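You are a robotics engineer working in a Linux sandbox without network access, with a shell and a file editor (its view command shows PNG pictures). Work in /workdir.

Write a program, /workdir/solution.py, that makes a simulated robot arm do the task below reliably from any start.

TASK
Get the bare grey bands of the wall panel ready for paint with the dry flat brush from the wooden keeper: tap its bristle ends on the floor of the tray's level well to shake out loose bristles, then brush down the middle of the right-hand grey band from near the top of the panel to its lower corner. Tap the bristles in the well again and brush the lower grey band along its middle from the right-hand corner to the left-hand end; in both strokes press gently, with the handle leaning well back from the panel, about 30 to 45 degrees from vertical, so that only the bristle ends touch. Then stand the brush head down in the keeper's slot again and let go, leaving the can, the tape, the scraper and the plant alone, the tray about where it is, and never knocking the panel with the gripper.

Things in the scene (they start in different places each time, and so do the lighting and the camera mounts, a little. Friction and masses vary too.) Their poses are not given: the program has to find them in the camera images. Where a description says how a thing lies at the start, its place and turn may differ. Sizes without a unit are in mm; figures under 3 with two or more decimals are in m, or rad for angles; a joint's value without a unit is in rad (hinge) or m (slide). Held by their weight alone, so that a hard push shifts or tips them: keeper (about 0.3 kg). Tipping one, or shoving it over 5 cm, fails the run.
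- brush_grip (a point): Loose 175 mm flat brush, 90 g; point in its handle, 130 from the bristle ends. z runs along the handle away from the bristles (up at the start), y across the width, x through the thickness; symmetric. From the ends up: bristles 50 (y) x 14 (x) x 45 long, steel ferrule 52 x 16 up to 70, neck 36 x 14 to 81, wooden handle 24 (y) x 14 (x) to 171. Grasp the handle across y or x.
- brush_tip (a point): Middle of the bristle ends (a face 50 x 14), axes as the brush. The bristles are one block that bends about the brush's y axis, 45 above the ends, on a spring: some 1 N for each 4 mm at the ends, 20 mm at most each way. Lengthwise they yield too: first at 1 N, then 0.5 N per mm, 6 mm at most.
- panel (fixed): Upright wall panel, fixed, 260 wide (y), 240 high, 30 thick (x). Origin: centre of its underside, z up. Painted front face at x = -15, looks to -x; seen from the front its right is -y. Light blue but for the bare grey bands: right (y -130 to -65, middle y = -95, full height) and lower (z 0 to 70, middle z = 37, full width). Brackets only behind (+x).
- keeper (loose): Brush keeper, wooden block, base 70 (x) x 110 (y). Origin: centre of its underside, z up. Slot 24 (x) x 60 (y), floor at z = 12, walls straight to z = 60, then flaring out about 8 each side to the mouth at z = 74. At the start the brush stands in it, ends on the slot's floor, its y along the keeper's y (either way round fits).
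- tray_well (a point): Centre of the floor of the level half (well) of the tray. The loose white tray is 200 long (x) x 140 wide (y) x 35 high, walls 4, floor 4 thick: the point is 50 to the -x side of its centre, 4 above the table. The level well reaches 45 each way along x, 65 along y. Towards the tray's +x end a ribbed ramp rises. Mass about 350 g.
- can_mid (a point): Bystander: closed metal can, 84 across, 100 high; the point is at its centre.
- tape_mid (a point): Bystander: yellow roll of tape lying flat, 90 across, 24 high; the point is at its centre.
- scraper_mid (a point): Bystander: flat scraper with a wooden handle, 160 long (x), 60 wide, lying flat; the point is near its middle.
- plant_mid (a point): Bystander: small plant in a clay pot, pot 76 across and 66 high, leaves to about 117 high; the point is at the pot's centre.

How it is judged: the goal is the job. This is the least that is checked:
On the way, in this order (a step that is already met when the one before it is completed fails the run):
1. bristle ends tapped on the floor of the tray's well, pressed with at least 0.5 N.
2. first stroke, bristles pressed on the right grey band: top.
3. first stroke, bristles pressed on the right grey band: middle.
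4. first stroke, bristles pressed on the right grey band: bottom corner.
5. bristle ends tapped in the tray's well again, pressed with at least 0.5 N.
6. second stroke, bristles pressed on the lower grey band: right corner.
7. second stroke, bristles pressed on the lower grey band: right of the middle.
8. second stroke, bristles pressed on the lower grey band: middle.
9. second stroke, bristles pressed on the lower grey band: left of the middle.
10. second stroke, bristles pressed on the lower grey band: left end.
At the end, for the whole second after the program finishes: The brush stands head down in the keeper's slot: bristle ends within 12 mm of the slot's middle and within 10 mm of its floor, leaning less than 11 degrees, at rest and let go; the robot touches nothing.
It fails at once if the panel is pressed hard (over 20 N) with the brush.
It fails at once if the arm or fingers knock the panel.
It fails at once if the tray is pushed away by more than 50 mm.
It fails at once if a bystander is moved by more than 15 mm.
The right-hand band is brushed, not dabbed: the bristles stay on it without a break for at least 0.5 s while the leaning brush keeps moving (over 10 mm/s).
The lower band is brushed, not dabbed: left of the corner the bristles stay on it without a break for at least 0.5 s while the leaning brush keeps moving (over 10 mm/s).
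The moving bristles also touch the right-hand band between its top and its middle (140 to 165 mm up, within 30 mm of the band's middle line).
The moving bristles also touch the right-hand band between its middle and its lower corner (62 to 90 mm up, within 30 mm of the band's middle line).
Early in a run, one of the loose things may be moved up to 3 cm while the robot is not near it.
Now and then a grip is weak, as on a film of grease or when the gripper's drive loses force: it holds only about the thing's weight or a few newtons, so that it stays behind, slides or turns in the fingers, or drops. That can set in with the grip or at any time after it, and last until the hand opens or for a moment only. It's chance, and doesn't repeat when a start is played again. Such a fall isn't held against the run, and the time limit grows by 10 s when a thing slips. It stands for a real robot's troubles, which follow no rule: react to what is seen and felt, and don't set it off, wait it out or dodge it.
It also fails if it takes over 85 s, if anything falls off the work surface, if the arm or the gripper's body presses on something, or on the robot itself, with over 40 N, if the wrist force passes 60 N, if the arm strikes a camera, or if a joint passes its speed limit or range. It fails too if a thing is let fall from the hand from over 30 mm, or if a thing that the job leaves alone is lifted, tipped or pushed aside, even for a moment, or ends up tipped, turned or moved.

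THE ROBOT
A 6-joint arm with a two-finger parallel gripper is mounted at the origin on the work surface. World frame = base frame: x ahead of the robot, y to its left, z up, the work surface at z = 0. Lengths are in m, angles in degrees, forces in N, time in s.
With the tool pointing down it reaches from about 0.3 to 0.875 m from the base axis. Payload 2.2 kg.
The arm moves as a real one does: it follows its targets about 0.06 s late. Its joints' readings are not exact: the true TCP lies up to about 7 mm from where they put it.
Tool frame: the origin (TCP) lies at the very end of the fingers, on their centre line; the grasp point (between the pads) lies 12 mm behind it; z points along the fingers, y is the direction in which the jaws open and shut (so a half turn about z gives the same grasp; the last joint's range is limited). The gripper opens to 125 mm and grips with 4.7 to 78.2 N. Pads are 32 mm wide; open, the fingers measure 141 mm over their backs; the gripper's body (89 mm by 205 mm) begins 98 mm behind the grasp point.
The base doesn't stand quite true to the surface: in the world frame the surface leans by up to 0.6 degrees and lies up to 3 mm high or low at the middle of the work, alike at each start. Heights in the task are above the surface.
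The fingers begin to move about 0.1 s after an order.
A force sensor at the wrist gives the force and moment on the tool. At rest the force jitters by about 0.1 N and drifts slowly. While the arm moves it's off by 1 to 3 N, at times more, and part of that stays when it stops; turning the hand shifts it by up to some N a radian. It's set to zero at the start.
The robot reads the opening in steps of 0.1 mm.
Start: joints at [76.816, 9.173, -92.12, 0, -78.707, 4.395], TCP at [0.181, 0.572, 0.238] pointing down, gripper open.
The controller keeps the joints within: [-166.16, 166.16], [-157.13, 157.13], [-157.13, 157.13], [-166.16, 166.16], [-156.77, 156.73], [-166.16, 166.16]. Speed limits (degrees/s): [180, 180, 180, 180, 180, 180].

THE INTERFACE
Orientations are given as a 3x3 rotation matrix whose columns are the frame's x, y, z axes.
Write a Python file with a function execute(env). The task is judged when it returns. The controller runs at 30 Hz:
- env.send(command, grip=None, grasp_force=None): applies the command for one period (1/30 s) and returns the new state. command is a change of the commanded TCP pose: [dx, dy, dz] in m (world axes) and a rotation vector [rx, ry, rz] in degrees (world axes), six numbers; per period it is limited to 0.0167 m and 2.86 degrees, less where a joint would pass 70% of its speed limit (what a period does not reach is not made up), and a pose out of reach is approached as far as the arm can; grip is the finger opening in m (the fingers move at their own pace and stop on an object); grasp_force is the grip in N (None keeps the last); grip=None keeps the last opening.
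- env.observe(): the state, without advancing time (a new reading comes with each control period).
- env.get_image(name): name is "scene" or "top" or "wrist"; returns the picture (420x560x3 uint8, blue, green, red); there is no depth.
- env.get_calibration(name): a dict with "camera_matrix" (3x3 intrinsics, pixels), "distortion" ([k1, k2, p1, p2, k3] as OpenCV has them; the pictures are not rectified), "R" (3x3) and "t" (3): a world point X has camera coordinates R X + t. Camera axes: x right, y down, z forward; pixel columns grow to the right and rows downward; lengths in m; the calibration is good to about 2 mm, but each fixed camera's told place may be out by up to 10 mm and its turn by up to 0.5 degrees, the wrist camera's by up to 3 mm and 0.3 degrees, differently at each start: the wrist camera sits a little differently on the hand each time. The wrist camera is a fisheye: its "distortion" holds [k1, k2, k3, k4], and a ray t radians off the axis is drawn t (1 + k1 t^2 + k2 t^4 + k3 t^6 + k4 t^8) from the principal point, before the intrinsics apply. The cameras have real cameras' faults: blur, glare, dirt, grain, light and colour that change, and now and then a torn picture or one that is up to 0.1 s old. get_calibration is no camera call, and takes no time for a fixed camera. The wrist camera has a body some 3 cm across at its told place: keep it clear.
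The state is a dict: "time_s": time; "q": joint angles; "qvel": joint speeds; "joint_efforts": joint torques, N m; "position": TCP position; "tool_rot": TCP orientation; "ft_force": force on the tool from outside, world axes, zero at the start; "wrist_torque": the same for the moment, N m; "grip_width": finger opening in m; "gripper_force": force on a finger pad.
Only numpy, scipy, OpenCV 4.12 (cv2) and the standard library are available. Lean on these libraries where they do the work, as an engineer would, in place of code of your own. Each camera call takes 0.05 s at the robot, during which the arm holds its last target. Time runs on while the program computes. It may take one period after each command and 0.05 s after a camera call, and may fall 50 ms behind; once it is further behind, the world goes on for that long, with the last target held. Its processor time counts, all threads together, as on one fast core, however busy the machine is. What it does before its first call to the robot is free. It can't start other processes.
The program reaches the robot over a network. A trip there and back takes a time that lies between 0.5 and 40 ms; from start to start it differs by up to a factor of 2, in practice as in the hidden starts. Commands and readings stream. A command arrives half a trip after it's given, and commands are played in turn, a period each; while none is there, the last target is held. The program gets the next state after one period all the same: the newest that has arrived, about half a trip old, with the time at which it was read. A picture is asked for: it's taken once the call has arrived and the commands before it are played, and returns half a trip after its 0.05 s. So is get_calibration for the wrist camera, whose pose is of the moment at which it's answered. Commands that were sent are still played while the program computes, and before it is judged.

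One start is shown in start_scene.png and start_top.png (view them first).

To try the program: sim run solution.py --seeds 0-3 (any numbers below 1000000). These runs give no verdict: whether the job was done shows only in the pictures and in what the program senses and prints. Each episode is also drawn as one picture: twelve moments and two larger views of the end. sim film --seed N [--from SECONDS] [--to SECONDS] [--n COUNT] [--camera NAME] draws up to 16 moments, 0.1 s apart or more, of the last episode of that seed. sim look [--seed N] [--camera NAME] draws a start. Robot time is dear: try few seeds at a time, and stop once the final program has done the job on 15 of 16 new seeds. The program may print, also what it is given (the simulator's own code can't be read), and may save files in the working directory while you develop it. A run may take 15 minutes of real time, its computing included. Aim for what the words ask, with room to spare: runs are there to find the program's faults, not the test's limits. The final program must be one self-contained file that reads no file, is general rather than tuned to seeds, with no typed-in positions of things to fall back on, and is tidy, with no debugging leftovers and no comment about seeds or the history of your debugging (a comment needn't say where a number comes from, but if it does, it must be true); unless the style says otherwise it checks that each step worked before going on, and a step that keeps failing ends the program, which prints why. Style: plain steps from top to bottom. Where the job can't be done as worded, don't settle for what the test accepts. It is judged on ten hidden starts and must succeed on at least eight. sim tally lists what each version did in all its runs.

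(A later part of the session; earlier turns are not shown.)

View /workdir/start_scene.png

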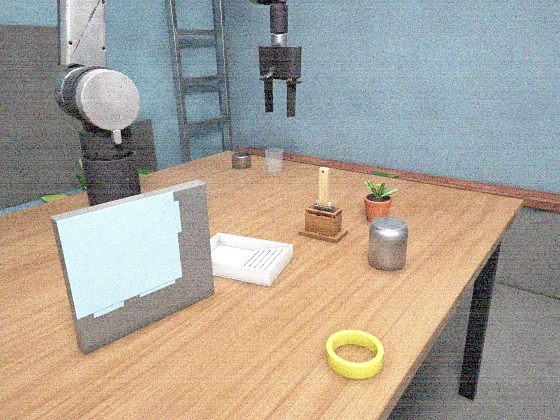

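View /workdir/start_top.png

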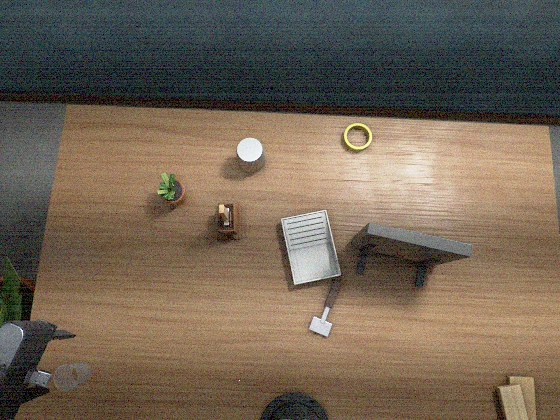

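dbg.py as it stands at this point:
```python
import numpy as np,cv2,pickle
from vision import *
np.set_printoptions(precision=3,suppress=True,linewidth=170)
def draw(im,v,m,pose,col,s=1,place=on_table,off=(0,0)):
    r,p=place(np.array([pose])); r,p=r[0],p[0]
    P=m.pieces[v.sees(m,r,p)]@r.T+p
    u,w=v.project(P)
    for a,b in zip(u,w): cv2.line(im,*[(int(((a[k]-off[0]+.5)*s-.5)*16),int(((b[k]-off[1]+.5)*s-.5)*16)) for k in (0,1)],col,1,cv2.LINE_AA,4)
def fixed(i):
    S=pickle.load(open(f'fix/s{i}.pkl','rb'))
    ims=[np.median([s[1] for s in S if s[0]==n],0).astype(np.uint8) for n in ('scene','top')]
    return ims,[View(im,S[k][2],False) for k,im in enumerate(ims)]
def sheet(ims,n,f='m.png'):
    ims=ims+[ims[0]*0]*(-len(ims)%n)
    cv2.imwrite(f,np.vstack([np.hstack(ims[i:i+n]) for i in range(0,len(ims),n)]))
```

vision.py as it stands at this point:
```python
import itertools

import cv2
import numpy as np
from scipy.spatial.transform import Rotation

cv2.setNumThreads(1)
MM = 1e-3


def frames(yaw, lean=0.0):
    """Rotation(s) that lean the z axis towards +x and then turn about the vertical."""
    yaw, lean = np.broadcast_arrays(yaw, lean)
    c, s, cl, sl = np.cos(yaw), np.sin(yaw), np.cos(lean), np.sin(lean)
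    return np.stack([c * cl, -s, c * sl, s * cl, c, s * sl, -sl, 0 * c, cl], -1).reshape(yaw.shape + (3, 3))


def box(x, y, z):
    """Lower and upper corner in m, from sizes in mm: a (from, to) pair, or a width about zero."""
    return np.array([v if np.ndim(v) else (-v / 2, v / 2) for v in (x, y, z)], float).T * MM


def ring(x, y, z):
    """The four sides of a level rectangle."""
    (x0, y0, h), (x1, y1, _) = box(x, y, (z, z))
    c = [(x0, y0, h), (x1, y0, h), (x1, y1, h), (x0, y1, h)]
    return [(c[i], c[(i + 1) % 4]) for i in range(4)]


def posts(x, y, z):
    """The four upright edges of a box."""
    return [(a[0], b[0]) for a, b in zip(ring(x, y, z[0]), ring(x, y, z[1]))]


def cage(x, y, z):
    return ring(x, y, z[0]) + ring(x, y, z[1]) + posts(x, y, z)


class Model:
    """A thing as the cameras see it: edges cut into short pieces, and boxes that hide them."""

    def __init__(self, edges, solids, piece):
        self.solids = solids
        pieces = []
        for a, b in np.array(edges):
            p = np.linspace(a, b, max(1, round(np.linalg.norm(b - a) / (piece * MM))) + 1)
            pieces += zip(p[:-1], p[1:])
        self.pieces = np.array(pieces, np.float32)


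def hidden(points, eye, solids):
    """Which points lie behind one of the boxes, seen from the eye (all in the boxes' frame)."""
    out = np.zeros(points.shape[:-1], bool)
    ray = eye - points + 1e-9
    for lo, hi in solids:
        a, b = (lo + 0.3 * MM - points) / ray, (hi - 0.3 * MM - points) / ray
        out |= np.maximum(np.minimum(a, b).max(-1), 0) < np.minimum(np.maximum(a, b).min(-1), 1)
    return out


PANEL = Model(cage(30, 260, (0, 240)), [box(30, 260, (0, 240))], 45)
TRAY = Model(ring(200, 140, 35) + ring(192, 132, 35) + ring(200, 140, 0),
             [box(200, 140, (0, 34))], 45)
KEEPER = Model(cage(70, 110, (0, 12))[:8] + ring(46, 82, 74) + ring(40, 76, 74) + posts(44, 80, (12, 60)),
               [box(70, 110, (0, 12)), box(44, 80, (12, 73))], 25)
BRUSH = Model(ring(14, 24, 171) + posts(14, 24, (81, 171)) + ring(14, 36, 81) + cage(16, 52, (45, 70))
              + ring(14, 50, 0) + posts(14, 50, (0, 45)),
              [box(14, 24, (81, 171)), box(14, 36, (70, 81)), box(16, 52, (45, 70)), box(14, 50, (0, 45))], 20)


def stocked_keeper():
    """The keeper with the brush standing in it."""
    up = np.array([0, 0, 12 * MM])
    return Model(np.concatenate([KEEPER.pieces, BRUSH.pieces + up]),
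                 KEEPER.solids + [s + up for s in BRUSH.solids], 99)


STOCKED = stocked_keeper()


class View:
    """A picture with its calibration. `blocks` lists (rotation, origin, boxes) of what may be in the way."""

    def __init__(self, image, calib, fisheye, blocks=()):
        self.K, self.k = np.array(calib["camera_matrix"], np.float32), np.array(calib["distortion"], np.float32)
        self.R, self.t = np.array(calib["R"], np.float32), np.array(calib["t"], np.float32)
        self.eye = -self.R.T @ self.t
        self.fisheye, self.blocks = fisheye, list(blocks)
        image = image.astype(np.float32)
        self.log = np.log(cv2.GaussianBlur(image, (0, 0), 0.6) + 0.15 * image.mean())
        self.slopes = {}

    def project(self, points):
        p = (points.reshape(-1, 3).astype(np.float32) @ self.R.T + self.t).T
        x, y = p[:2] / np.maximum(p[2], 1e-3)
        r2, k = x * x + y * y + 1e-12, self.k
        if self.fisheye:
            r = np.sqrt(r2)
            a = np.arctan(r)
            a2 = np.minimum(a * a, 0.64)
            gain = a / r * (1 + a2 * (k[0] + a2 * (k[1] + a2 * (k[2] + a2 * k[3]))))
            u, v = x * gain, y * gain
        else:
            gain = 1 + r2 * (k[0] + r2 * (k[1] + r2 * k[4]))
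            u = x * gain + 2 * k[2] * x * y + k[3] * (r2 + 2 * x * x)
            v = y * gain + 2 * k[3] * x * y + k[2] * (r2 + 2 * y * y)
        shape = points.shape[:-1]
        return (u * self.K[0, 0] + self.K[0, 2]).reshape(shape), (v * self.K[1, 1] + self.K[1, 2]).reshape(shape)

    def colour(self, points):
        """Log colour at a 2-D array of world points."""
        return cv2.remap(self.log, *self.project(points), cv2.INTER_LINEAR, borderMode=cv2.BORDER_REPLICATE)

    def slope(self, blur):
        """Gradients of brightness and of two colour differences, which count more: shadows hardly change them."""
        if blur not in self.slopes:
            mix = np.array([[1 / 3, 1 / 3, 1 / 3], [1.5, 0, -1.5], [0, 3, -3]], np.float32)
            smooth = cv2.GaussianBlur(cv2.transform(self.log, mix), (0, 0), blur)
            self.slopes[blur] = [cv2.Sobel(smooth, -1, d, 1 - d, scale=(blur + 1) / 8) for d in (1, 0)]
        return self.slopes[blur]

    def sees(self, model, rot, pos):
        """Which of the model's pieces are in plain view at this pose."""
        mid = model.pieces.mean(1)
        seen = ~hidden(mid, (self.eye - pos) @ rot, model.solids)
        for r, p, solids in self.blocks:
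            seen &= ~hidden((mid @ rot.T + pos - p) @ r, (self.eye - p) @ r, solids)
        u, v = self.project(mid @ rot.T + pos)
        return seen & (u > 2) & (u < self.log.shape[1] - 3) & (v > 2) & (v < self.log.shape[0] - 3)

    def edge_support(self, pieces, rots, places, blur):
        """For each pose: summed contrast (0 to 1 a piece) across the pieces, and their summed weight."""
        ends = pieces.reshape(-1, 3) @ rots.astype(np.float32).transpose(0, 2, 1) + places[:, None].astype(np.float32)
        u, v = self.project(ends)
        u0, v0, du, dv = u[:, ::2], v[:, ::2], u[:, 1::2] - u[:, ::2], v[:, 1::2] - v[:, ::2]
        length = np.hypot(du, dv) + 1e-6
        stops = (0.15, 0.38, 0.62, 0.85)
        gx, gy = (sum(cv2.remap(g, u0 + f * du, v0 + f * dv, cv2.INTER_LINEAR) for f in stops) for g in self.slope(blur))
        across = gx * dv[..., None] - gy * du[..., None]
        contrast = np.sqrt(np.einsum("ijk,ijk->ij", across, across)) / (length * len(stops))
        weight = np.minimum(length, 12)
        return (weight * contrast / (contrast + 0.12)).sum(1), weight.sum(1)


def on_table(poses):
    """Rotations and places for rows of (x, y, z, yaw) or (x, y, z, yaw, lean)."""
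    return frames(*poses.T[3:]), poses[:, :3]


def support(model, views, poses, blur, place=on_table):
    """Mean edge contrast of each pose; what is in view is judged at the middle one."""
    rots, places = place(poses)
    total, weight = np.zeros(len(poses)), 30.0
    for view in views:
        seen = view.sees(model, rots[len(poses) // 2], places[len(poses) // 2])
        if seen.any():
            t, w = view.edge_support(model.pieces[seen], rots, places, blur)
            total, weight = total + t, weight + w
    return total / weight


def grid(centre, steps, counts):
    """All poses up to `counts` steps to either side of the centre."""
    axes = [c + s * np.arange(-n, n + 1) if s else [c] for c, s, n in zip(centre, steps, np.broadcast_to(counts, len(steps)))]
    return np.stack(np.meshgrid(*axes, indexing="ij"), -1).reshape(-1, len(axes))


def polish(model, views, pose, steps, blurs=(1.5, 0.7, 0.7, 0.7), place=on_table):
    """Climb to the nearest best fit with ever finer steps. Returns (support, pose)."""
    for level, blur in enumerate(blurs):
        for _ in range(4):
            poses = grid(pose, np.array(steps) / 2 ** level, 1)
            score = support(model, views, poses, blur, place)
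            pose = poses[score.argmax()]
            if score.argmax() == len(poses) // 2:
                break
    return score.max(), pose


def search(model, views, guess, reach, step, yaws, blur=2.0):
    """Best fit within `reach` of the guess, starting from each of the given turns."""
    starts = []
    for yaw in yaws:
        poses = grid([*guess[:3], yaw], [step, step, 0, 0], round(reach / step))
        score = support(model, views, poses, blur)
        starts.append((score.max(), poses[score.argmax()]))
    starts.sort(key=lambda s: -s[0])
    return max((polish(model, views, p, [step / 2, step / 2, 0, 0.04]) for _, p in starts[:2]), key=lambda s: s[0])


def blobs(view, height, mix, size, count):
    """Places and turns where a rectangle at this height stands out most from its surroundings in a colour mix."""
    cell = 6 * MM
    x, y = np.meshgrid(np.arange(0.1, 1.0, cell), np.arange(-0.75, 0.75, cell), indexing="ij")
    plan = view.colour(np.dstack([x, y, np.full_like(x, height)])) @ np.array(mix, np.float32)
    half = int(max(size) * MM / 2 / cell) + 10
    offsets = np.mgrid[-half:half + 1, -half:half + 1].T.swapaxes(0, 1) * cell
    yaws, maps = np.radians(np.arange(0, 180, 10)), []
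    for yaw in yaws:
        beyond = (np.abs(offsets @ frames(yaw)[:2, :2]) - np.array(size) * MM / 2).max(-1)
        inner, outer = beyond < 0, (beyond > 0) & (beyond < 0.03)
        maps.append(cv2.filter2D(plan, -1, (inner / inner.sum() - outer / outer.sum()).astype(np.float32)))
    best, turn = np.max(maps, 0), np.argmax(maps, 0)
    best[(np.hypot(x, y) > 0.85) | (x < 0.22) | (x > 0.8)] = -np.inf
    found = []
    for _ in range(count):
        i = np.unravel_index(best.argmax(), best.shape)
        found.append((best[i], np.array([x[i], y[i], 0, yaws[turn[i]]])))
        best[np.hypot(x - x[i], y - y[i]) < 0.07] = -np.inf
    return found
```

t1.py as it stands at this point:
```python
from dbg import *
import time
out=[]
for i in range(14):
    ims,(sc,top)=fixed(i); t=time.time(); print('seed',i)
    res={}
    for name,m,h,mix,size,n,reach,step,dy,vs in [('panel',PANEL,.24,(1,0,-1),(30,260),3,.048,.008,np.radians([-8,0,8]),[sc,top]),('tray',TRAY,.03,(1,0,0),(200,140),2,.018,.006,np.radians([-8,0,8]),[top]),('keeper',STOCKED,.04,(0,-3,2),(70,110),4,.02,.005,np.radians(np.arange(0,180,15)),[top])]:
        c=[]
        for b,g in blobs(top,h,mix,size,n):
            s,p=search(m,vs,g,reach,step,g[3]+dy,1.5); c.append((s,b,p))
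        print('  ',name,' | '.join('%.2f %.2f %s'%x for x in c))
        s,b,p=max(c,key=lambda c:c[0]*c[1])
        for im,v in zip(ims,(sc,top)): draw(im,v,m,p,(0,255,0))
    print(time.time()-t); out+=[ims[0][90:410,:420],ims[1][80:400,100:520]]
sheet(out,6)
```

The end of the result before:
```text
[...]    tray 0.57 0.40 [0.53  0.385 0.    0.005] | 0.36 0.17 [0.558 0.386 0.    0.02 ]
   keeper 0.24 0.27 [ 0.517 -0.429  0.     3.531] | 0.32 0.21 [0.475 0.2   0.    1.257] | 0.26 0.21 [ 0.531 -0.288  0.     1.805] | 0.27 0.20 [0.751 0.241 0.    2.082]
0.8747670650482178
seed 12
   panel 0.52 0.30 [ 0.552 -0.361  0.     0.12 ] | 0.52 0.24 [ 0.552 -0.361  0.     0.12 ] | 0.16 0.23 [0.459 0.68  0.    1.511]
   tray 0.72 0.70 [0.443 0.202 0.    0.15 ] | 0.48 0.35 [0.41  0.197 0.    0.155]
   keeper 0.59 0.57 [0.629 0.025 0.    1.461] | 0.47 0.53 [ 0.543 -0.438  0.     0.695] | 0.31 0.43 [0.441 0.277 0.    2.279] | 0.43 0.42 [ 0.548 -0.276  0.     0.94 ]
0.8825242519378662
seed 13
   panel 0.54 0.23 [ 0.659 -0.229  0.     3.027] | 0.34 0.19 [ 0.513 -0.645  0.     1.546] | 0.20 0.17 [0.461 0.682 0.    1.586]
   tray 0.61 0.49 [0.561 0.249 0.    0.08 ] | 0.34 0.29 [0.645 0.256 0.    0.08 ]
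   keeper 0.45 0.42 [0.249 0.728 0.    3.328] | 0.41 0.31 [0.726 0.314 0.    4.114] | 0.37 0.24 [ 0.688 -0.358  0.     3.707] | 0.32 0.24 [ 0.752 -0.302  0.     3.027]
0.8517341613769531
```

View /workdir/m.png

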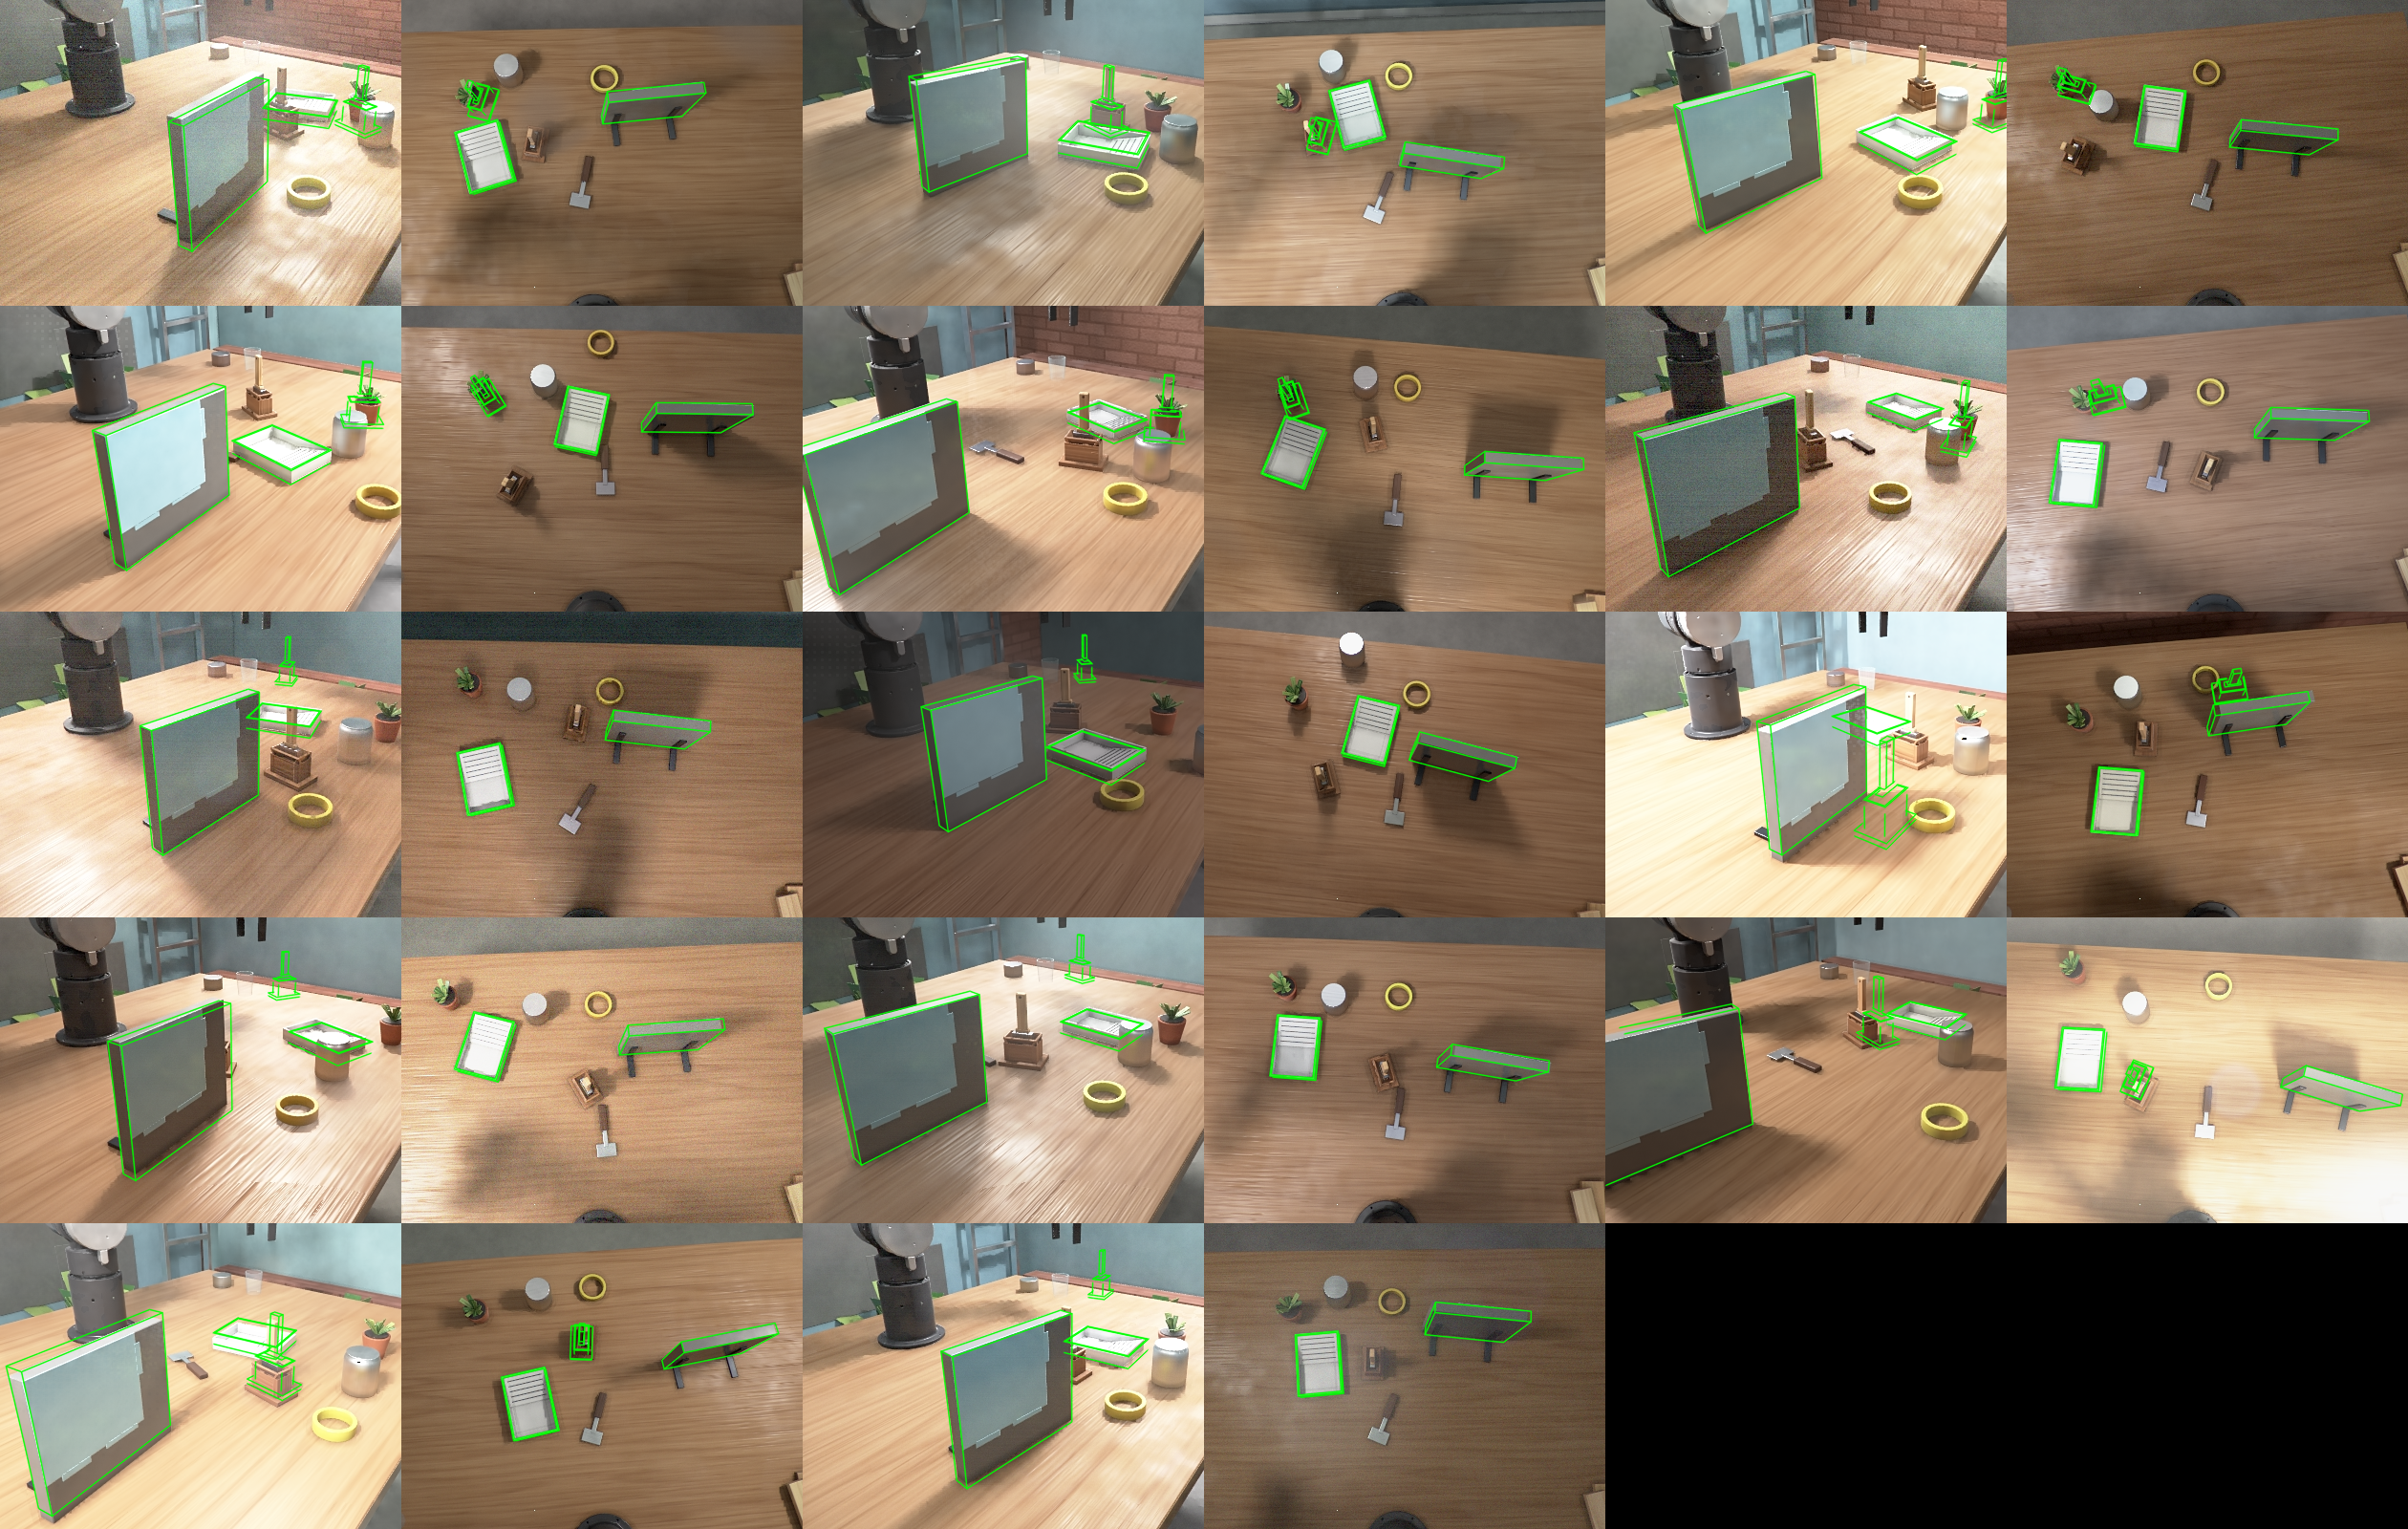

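```bash
cd /workdir; cat > t2.py <<'E'
from dbg import *
out=[]
for i in [0,2,5,6,8,9,11,13]:
    ims,(sc,top)=fixed(i)
    x,y=np.meshgrid(np.arange(.85,.25,-.003),np.arange(.55,-.35,-.003),indexing='ij')
    L=top.colour(np.dstack([x,y,x*0+.04])); L=cv2.GaussianBlur(L,(0,0),1)
    bg=np.median(L.reshape(-1,3),0); L=L-bg
    f=[L.mean(2)*150,(L[...,2]-L[...,1])*600,(L[...,1]-L[...,0])*400]
    out+=[np.clip(np.exp(L+bg)/np.exp(bg[2])*190,0,255).astype(np.uint8)]+[cv2.cvtColor(np.clip(128+a,0,255).astype(np.uint8),cv2.COLOR_GRAY2BGR) for a in f]
sheet(out,8)
E
python3 t2.py
```

View /workdir/m.png

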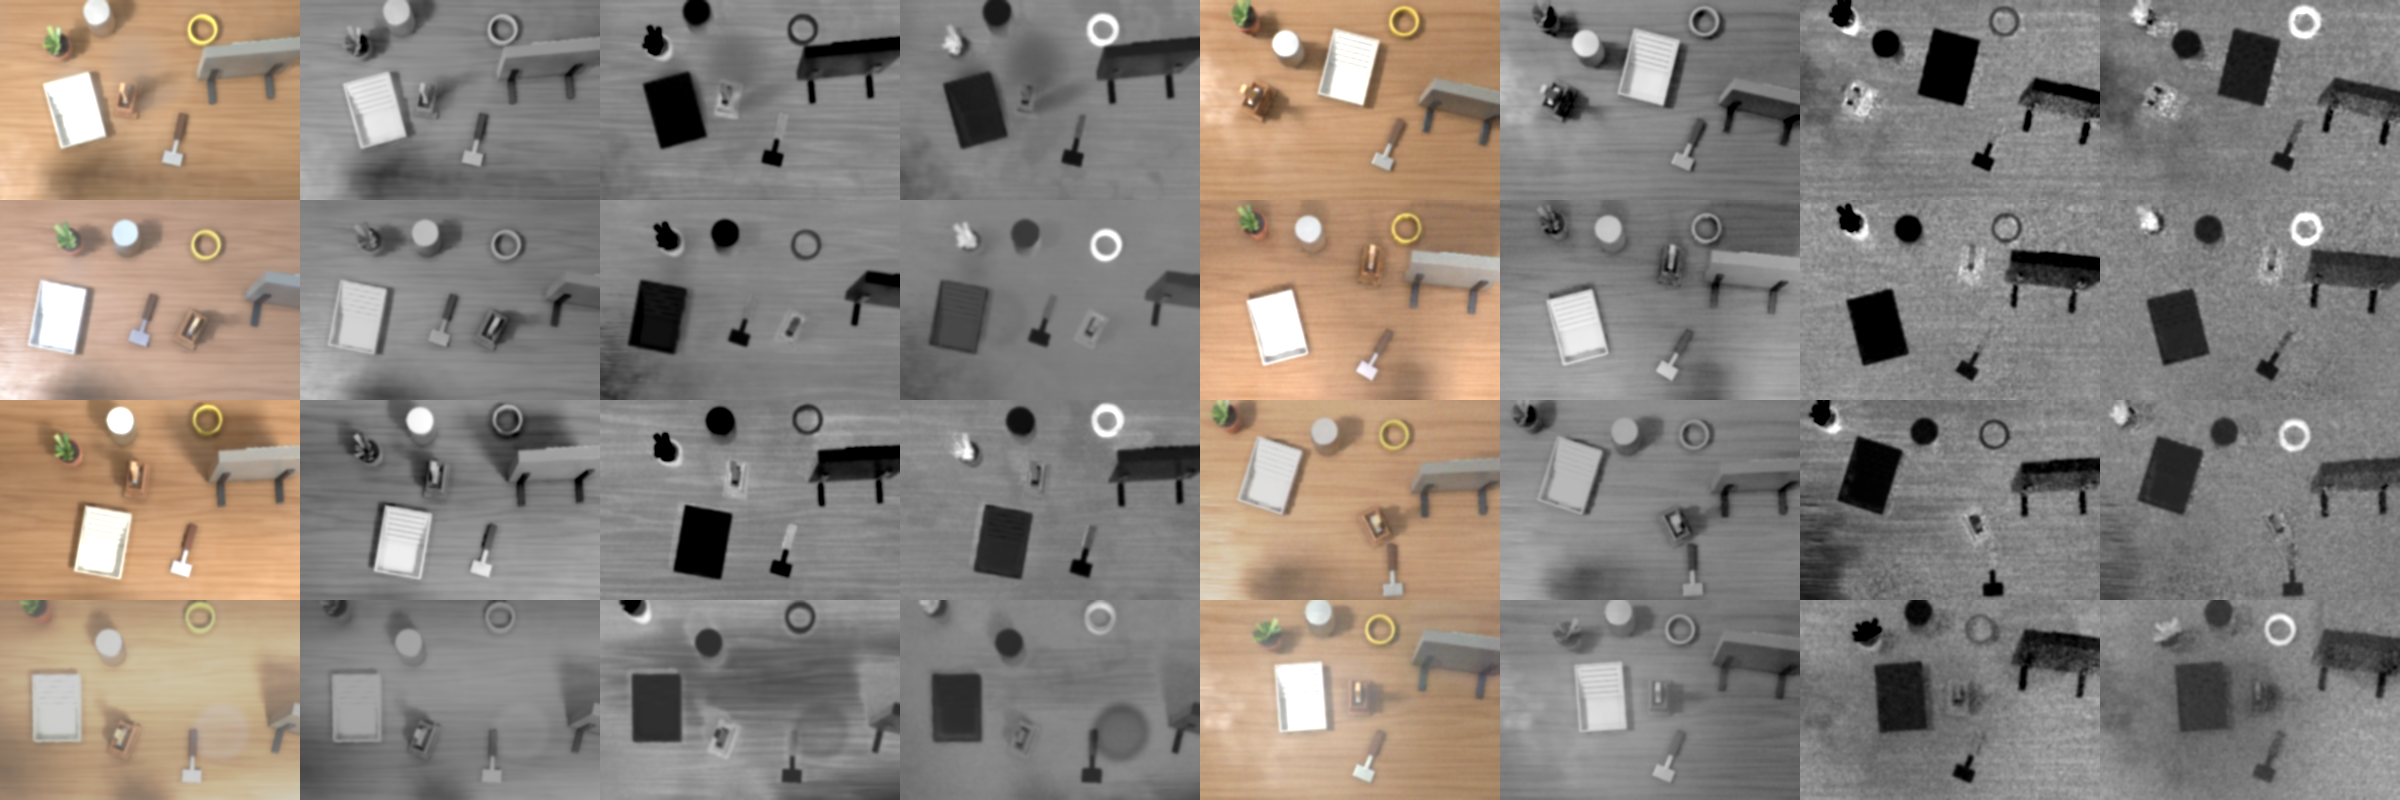

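```bash
cd /workdir; python3 - <<'E'
s=open('vision.py').read()
s=s.replace('def blobs(view, height, mix, size, count):','''def greyness(plan):
    return plan[..., 0] - plan[..., 2]


def whiteness(plan):
    return plan[..., 0]


def dark_wood(plan):
    """How much darker than the table around it a spot is, where it is still as red as wood and far from green."""
    plan = cv2.GaussianBlur(plan, (0, 0), 0.7)
    small = cv2.resize(plan, None, fx=0.25, fy=0.25, interpolation=cv2.INTER_AREA)
    change = plan - cv2.resize(ndimage.median_filter(small, (11, 11, 1)), plan.shape[1::-1])
    red, yellow = change[..., 2] - change[..., 1], change[..., 1] - change[..., 0]
    leaves = ndimage.binary_dilation(ndimage.binary_erosion((red < -0.15) & (yellow > 0.04)), iterations=9)
    return np.clip(2 * red - change.mean(-1), 0, 0.6) * (red > -0.07) * ~leaves


def blobs(view, height, cue, size, count):''').replace("plan = view.colour(np.dstack([x, y, np.full_like(x, height)])) @ np.array(mix, np.float32)","plan = cue(view.colour(np.dstack([x, y, np.full_like(x, height)])))").replace("in a colour mix","in a colour cue").replace("import numpy as np\n","import numpy as np\nfrom scipy import ndimage\n")
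open('vision.py','w').write(s)
E
cat > t1.py <<'E'
from dbg import *
import time
out=[]
for i in range(14):
    ims,(sc,top)=fixed(i); t=time.time(); print('seed',i)
    g=max((search(PANEL,[top],g,.048,.008,g[3]+np.radians([-8,0,8]),1.5) for b,g in blobs(top,.24,greyness,(30,260),3)),key=lambda c:c[0])
    g2=search(PANEL,[sc],g[1],.03,.006,g[1][3]+np.radians([-6,0,6]),1.5); print('  panel',g,g2)
    draw(ims[1],top,PANEL,g[1],(0,255,0));draw(ims[0],sc,PANEL,g2[1],(0,255,0))
    c=[]
    for b,g in blobs(top,.04,dark_wood,(70,110),4):
        s,p=search(STOCKED,[top],g,.02,.005,np.radians(np.arange(0,180,15)),1.0); c.append((s,b,p))
    print('  ',' | '.join('%.2f %.2f %s'%x for x in c))
    s,b,p=max(c,key=lambda c:c[0]*c[1])
    for im,v in zip(ims,(sc,top)): draw(im,v,STOCKED,p,(0,255,0))
    out+=[ims[0][90:410,:420],ims[1][80:400,100:520]]
sheet(out,6)
E
python3 t1.py
```

View /workdir/m.png

```text
seed 0
  panel (np.float64(0.643343071844541), array([ 0.645, -0.173,  0.   ,  0.095])) (np.float64(0.5298273325998546), array([ 0.621, -0.158,  0.   ,  0.08 ]))
   0.36 0.22 [0.746 0.32  0.    0.63 ] | 0.47 0.22 [0.556 0.168 0.    1.466] | 0.30 0.22 [0.81  0.198 0.    1.436] | 0.33 0.16 [0.45  0.02  0.    1.511]
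seed 1
  panel (np.float64(0.6258126703728916), array([ 0.465, -0.127,  0.   ,  2.947])) (np.float64(0.5597345506521926), array([ 0.483, -0.153,  0.   ,  2.982]))
   0.50 0.24 [0.579 0.267 0.    1.733] | 0.24 0.15 [ 0.565 -0.145  0.     2.91 ] | 0.39 0.13 [0.423 0.006 0.    0.202] | 0.41 0.13 [0.728 0.339 0.    0.264]
seed 2
  panel (np.float64(0.6480413372384436), array([ 0.527, -0.238,  0.   ,  2.917])) (np.float64(0.6366444330315978), array([ 0.519, -0.239,  0.   ,  2.952]))
   0.51 0.38 [ 0.546  0.367  0.    -0.05 ] | 0.44 0.36 [0.672 0.216 0.    1.294] | 0.51 0.32 [0.231 0.721 0.    2.708] | 0.54 0.32 [0.782 0.376 0.    2.723]
seed 3
  panel (np.float64(0.6479299522992416), array([ 0.613, -0.286,  0.   , -0.015])) (np.float64(0.57605977904745), array([ 0.616, -0.283,  0.   ,  0.015]))
   0.42 0.37 [ 0.614 -0.213  0.     0.6  ] | 0.58 0.37 [0.41  0.254 0.    1.082] | 0.47 0.34 [0.691 0.354 0.    2.458] | 0.47 0.25 [0.258 0.759 0.    2.401]
seed 4
  panel (np.float64(0.6116689811434981), array([ 0.51 , -0.353,  0.   ,  0.005])) (np.float64(0.6436430391965974), array([ 0.507, -0.354,  0.   ,  0.015]))
   0.33 0.23 [ 0.546 -0.262  0.     1.541] | 0.51 0.21 [0.601 0.079 0.    1.883] | 0.25 0.17 [ 0.611 -0.443  0.     0.04 ] | 0.41 0.16 [0.676 0.324 0.    2.456]
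seed 5
  panel (np.float64(0.613630986740709), array([ 0.553, -0.322,  0.   ,  2.997])) (np.float64(0.6584572163215212), array([ 0.559, -0.328,  0.   ,  3.022]))
   0.43 0.20 [ 0.481 -0.049  0.     1.062] | 0.27 0.19 [0.722 0.123 0.    0.982] | 0.33 0.14 [0.516 0.096 0.    1.783] | 0.31 0.12 [0.733 0.275 0.    0.162]
seed 6
  panel (np.float64(0.6238973840114614), array([ 0.615, -0.193,  0.   ,  3.042])) (np.float64(0.6191107679755141), array([ 0.613, -0.187,  0.   ,  3.052]))
   0.52 0.23 [0.664 0.037 0.    1.406] | 0.33 0.18 [ 0.73  -0.313  0.     3.015] | 0.42 0.16 [ 0.562 -0.271  0.     0.82 ] | 0.43 0.13 [ 0.581 -0.091  0.     0.887]
seed 7
  panel (np.float64(0.6288588304137954), array([ 0.546, -0.175,  0.   ,  2.982])) (np.float64(0.6115960422020167), array([ 0.54 , -0.165,  0.   ,  2.972]))
   0.43 0.34 [0.441 0.229 0.    2.211] | 0.48 0.30 [ 0.551 -0.069  0.     1.167] | 0.44 0.28 [ 0.518 -0.282  0.     0.695] | 0.41 0.26 [0.655 0.336 0.    1.818]
seed 8
  panel (np.float64(0.62493100538069), array([ 0.633, -0.206,  0.   ,  0.05 ])) (np.float64(0.5419910315311316), array([ 0.655, -0.215,  0.   ,  0.095]))
   0.34 0.30 [ 0.753 -0.166  0.     0.032] | 0.41 0.25 [0.632 0.17  0.    2.965] | 0.36 0.21 [ 0.416 -0.025  0.     1.219] | 0.40 0.18 [ 0.766 -0.092  0.     1.908]
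seed 9
  panel (np.float64(0.609224581708376), array([ 0.599, -0.215,  0.   ,  0.055])) (np.float64(0.597521431002266), array([ 0.582, -0.216,  0.   ,  0.06 ]))
   0.40 0.32 [0.237 0.726 0.    2.658] | 0.32 0.23 [0.744 0.118 0.    1.214] | 0.48 0.21 [0.47  0.01  0.    1.859] | 0.38 0.15 [ 0.412 -0.009  0.     1.999]
seed 10
  panel (np.float64(0.6091902219577932), array([ 0.508, -0.29 ,  0.   ,  2.982])) (np.float64(0.6310536019081979), array([ 0.512, -0.285,  0.   ,  3.002]))
   0.28 0.18 [0.731 0.146 0.    1.543] | 0.26 0.18 [ 0.616 -0.281  0.    -0.105] | 0.56 0.17 [0.493 0.018 0.    1.869] | 0.37 0.14 [0.456 0.008 0.    1.394]
seed 11
  panel (np.float64(0.5378020614768525), array([ 0.461, -0.391,  0.   ,  2.902])) (np.float64(0.6077907929337772), array([ 0.473, -0.405,  0.   ,  2.927]))
   0.23 0.20 [ 0.56  -0.459  0.     2.93 ] | 0.32 0.17 [0.475 0.2   0.    1.257] | 0.16 0.13 [ 0.633 -0.284  0.     0.107] | 0.29 0.12 [ 0.395 -0.022  0.     2.129]
seed 12
  panel (np.float64(0.6571279103022019), array([ 0.552, -0.357,  0.   ,  0.125])) (np.float64(0.4824543081836783), array([ 0.577, -0.376,  0.   ,  0.17 ]))
   0.62 0.37 [0.627 0.013 0.    1.379] | 0.43 0.30 [ 0.547 -0.404  0.     0.147] | 0.44 0.28 [ 0.529 -0.266  0.     0.95 ] | 0.27 0.24 [ 0.789  0.233  0.    -0.03 ]
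seed 13
  panel (np.float64(0.6107844162056209), array([ 0.664, -0.219,  0.   ,  3.012])) (np.float64(0.6381099420192438), array([ 0.654, -0.225,  0.   ,  3.027]))
   0.31 0.11 [0.775 0.119 0.    2.835] | 0.27 0.11 [ 0.674 -0.491  0.     0.03 ] | 0.36 0.09 [ 0.667 -0.39   0.     0.03 ] | 0.46 0.08 [0.199 0.725 0.    1.077]
```

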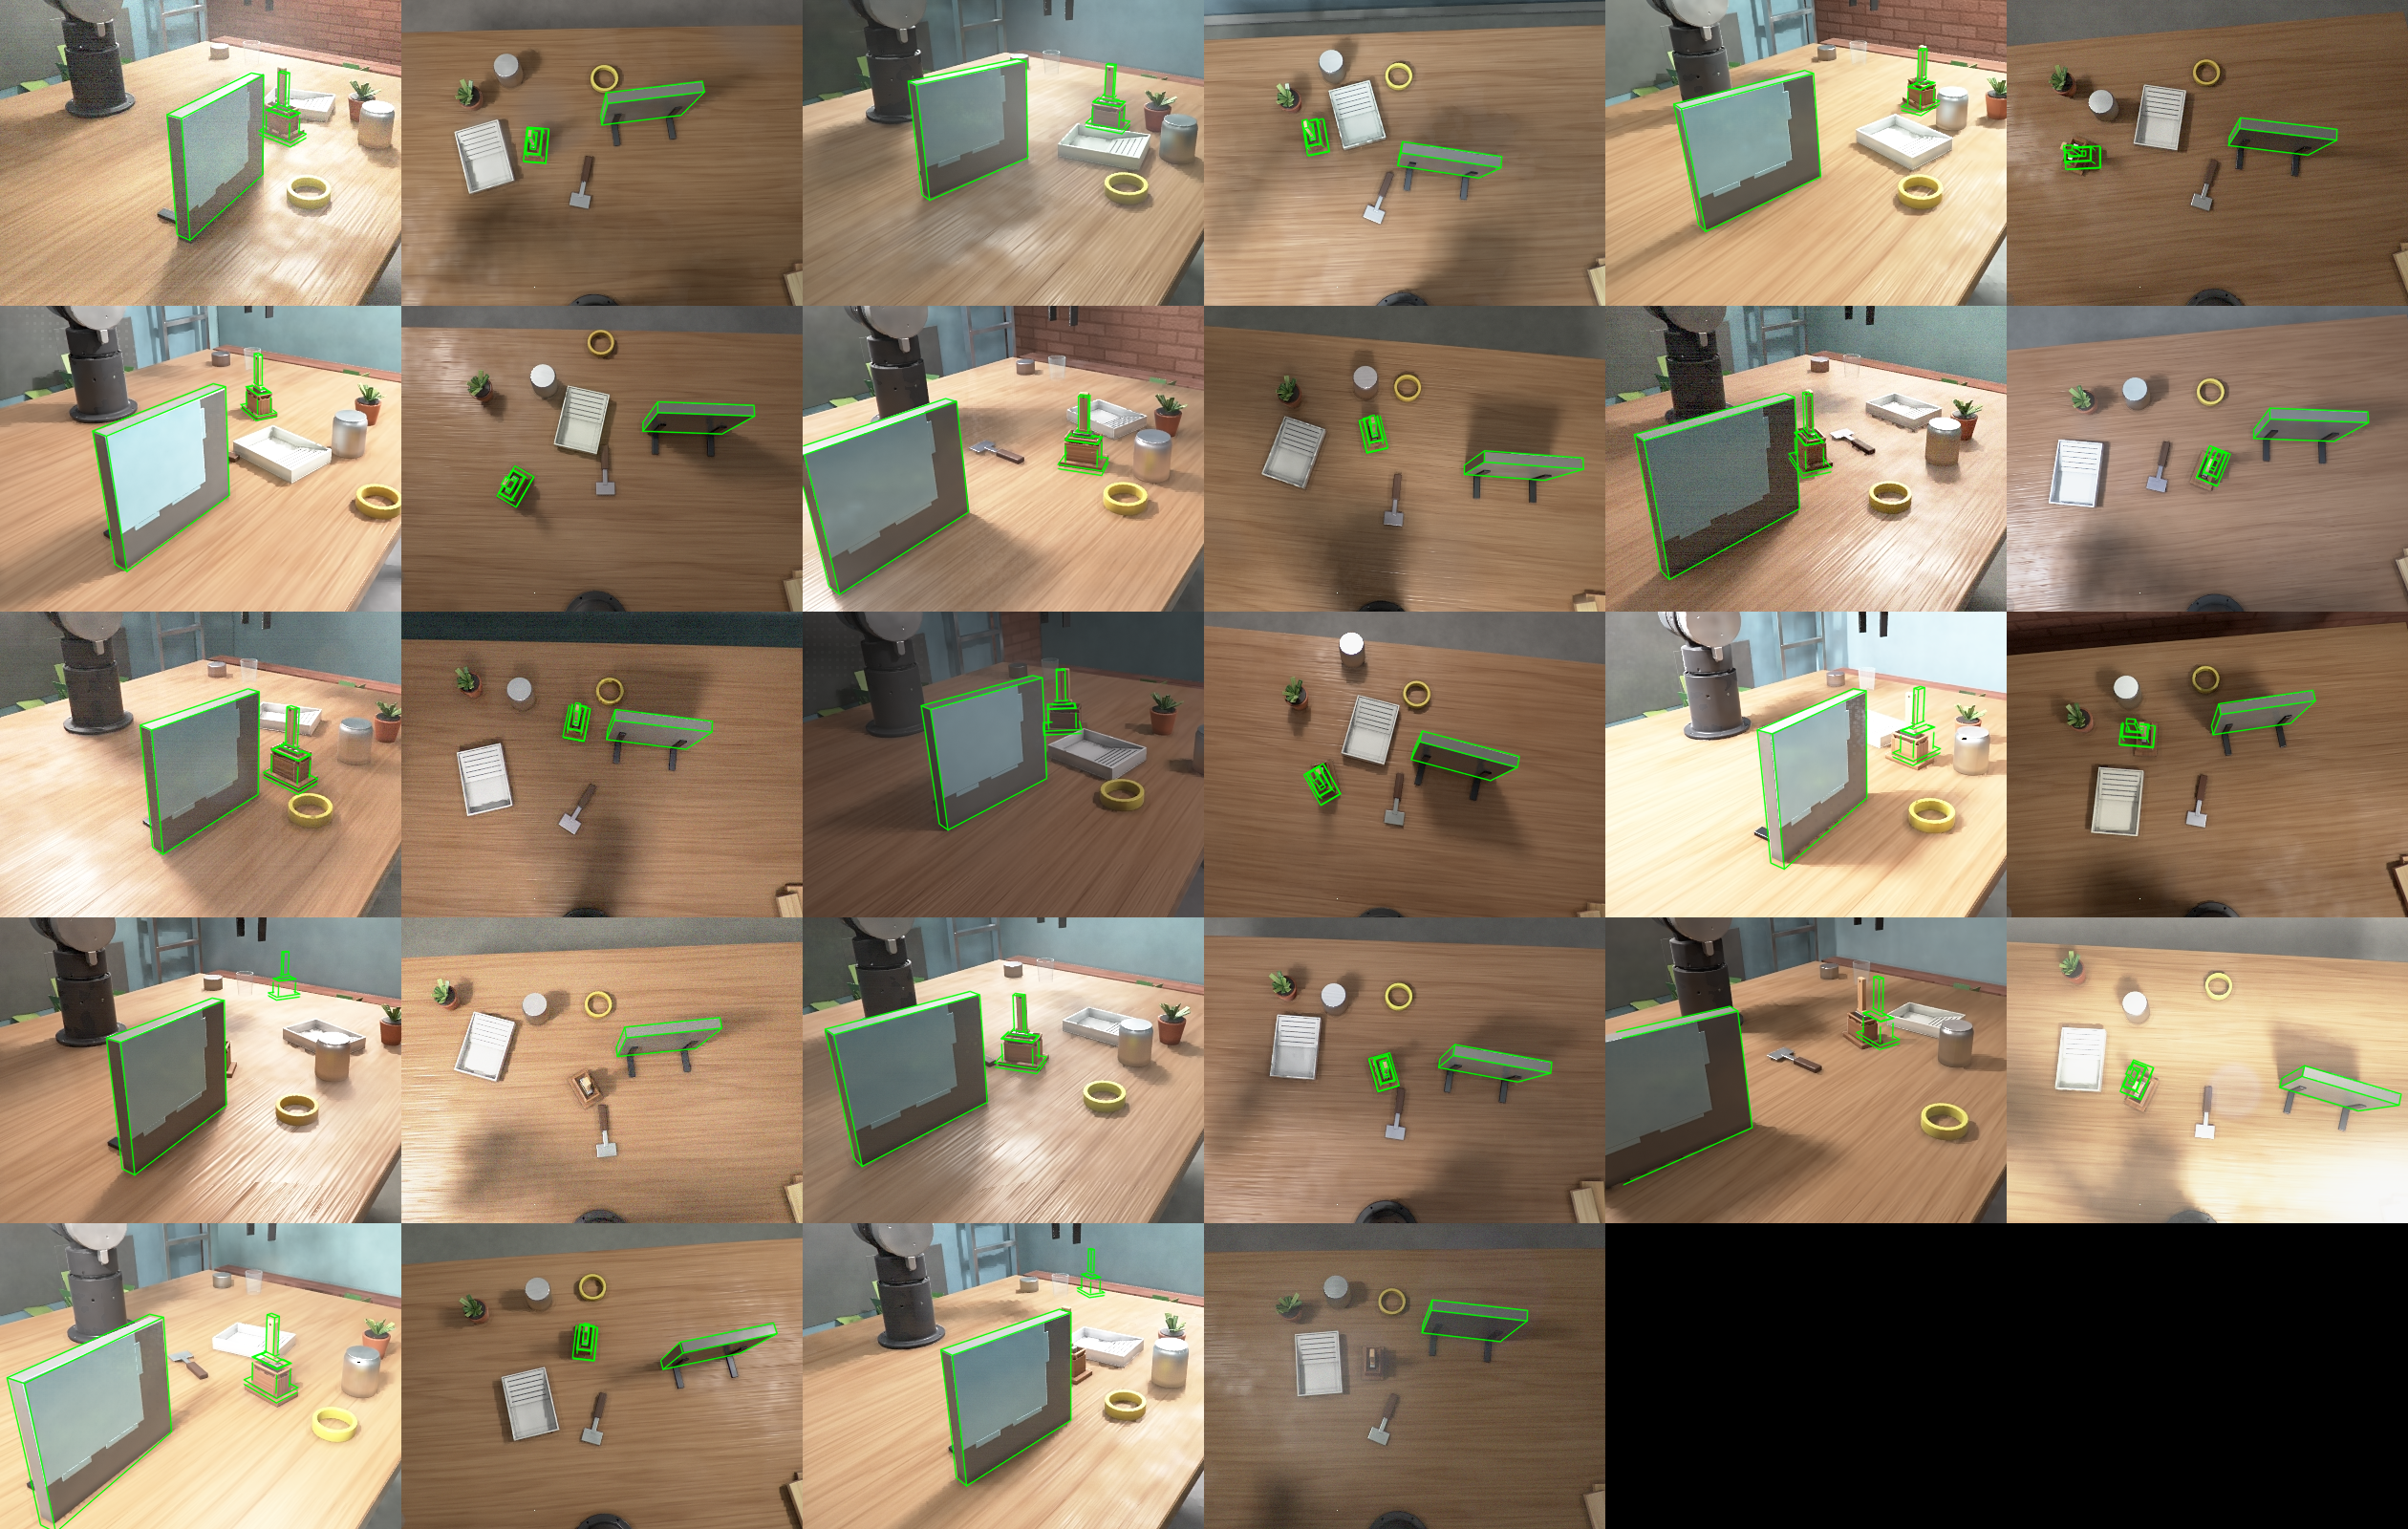

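```bash
cd /workdir; python3 - <<'E'
s=open('vision.py').read()
a=s.index('def dark_wood'); b=s.index('def blobs')
s=s[:a]+'''def woodwork(plan):
    """Fine light and dark detail among wood colours, away from any larger patch that is white, grey, green or yellow."""
    plan = cv2.GaussianBlur(plan, (0, 0), 0.6)
    small = cv2.resize(plan, None, fx=0.25, fy=0.25, interpolation=cv2.INTER_AREA)
    change = plan - cv2.resize(ndimage.median_filter(small, (11, 11, 1)), plan.shape[1::-1])
    red, light = change[..., 2] - change[..., 1], change.mean(-1)
    foreign = ndimage.binary_erosion(red < -0.08, np.ones((5, 5)))
    detail = cv2.morphologyEx(light, cv2.MORPH_CLOSE, np.ones((7, 7))) - light
    return np.minimum(detail, 0.5) * (red > -0.04) * ~ndimage.binary_dilation(foreign, iterations=6)


'''+s[b:]
s=s.replace('''        across = gx * dv[..., None] - gy * du[..., None]
        contrast = np.sqrt(np.einsum("ijk,ijk->ij", across, across)) / (length * len(stops))
''','''        across, along = gx * dv[..., None] - gy * du[..., None], gx * du[..., None] + gy * dv[..., None]
        across, along = (np.sqrt(np.einsum("ijk,ijk->ij", g, g)) for g in (across, along))
        contrast = np.maximum(across - 0.7 * along, 0) / (length * len(stops))
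''')
open('vision.py','w').write(s)
E
cat > t1.py <<'E'
from dbg import *
import time
out=[]
GT=[(.556,.168),(.579,.267),(.546,.367),(.41,.254),(.601,.079),(.481,-.049),(.664,.037),(.441,.229),(.632,.17),(.47,.01),(.493,.018),(.46,.19),(.627,.013),(.58,.09)]
for i in range(14):
    ims,(sc,top)=fixed(i); t=time.time()
    c=[]
    for b,g in blobs(top,.04,woodwork,(70,100),4):
        s,p=search(STOCKED,[top],g,.02,.005,np.radians(np.arange(0,180,15)),1.0); c.append(('*' if np.hypot(*(p[:2]-GT[i]))<.04 else ' ',s,b,p[[0,1,3]]))
    print(i,' | '.join('%s%.2f %.3f %s'%x for x in c))
E
python3 t1.py
```

```text
0  0.29 0.147 [0.452 0.017 1.354] |  0.35 0.117 [ 0.762 -0.069 -0.02 ] | *0.40 0.092 [0.556 0.168 1.456] |  0.30 0.057 [ 0.75  -0.039  1.104]
1  0.27 0.086 [0.42  0.01  1.571] | *0.44 0.073 [0.578 0.266 1.741] |  0.27 0.055 [ 0.766 -0.017  2.788] |  0.33 0.042 [0.728 0.037 1.858]
2  0.34 0.155 [ 0.792 -0.072  2.688] | *0.52 0.153 [0.554 0.379 1.069] |  0.30 0.142 [ 0.44  -0.024  1.204] |  0.35 0.076 [0.788 0.373 0.115]
3 *0.52 0.173 [0.409 0.255 1.129] |  0.35 0.086 [ 0.604 -0.185  0.967] |  0.32 0.069 [0.686 0.346 2.683] |  0.26 0.065 [ 0.485 -0.024  1.601]
4 *0.48 0.142 [0.601 0.079 1.884] |  0.29 0.088 [ 0.761 -0.018  0.075] |  0.23 0.084 [ 0.413 -0.001  1.636] |  0.26 0.051 [0.755 0.127 2.8  ]
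5  0.25 0.145 [0.521 0.093 1.229] | *0.45 0.126 [ 0.467 -0.026  1.052] |  0.29 0.094 [ 0.713 -0.076 -0.195] |  0.28 0.064 [0.725 0.169 0.485]
6 *0.45 0.128 [0.66  0.037 1.411] |  0.34 0.088 [ 0.747 -0.073 -0.185] |  0.29 0.068 [ 0.396 -0.006  1.224] |  0.28 0.056 [ 0.559 -0.229 -0.15 ]
7  0.35 0.168 [ 0.74  -0.045  0.277] |  0.26 0.127 [ 0.438 -0.001  1.591] | *0.47 0.123 [0.454 0.219 2.019] |  0.29 0.080 [ 0.689 -0.04  -0.075]
8  0.27 0.138 [ 0.42  -0.01   1.324] | *0.48 0.099 [0.618 0.141 1.456] |  0.32 0.098 [ 0.774 -0.073  2.85 ] |  0.29 0.056 [ 0.612 -0.099  1.022]
9  0.31 0.116 [ 0.744 -0.036 -0.205] |  0.28 0.103 [ 0.354 -0.018  1.651] |  0.33 0.103 [0.268 0.714 0.04 ] | *0.44 0.089 [0.474 0.023 2.079]
10 *0.53 0.092 [0.493 0.018 1.879] |  0.27 0.070 [0.251 0.666 0.202] |  0.29 0.067 [0.714 0.187 2.98 ] |  0.33 0.063 [ 0.733 -0.032 -0.13 ]
11 *0.42 0.082 [0.437 0.182 1.197] |  0.24 0.065 [ 0.399 -0.057  1.511] |  0.26 0.039 [ 0.785 -0.044 -0.12 ] |  0.24 0.036 [0.444 0.263 0.01 ]
12 *0.57 0.227 [0.628 0.012 1.389] |  0.33 0.148 [ 0.804 -0.021  0.055] |  0.29 0.124 [ 0.395 -0.022  1.167] |  0.30 0.090 [ 0.534 -0.252  0.549]
13  0.28 0.065 [0.759 0.011 0.377] |  0.24 0.043 [0.39  0.008 1.269] |  0.19 0.029 [ 0.657 -0.455  1.077] | *0.27 0.029 [0.565 0.104 1.601]
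```

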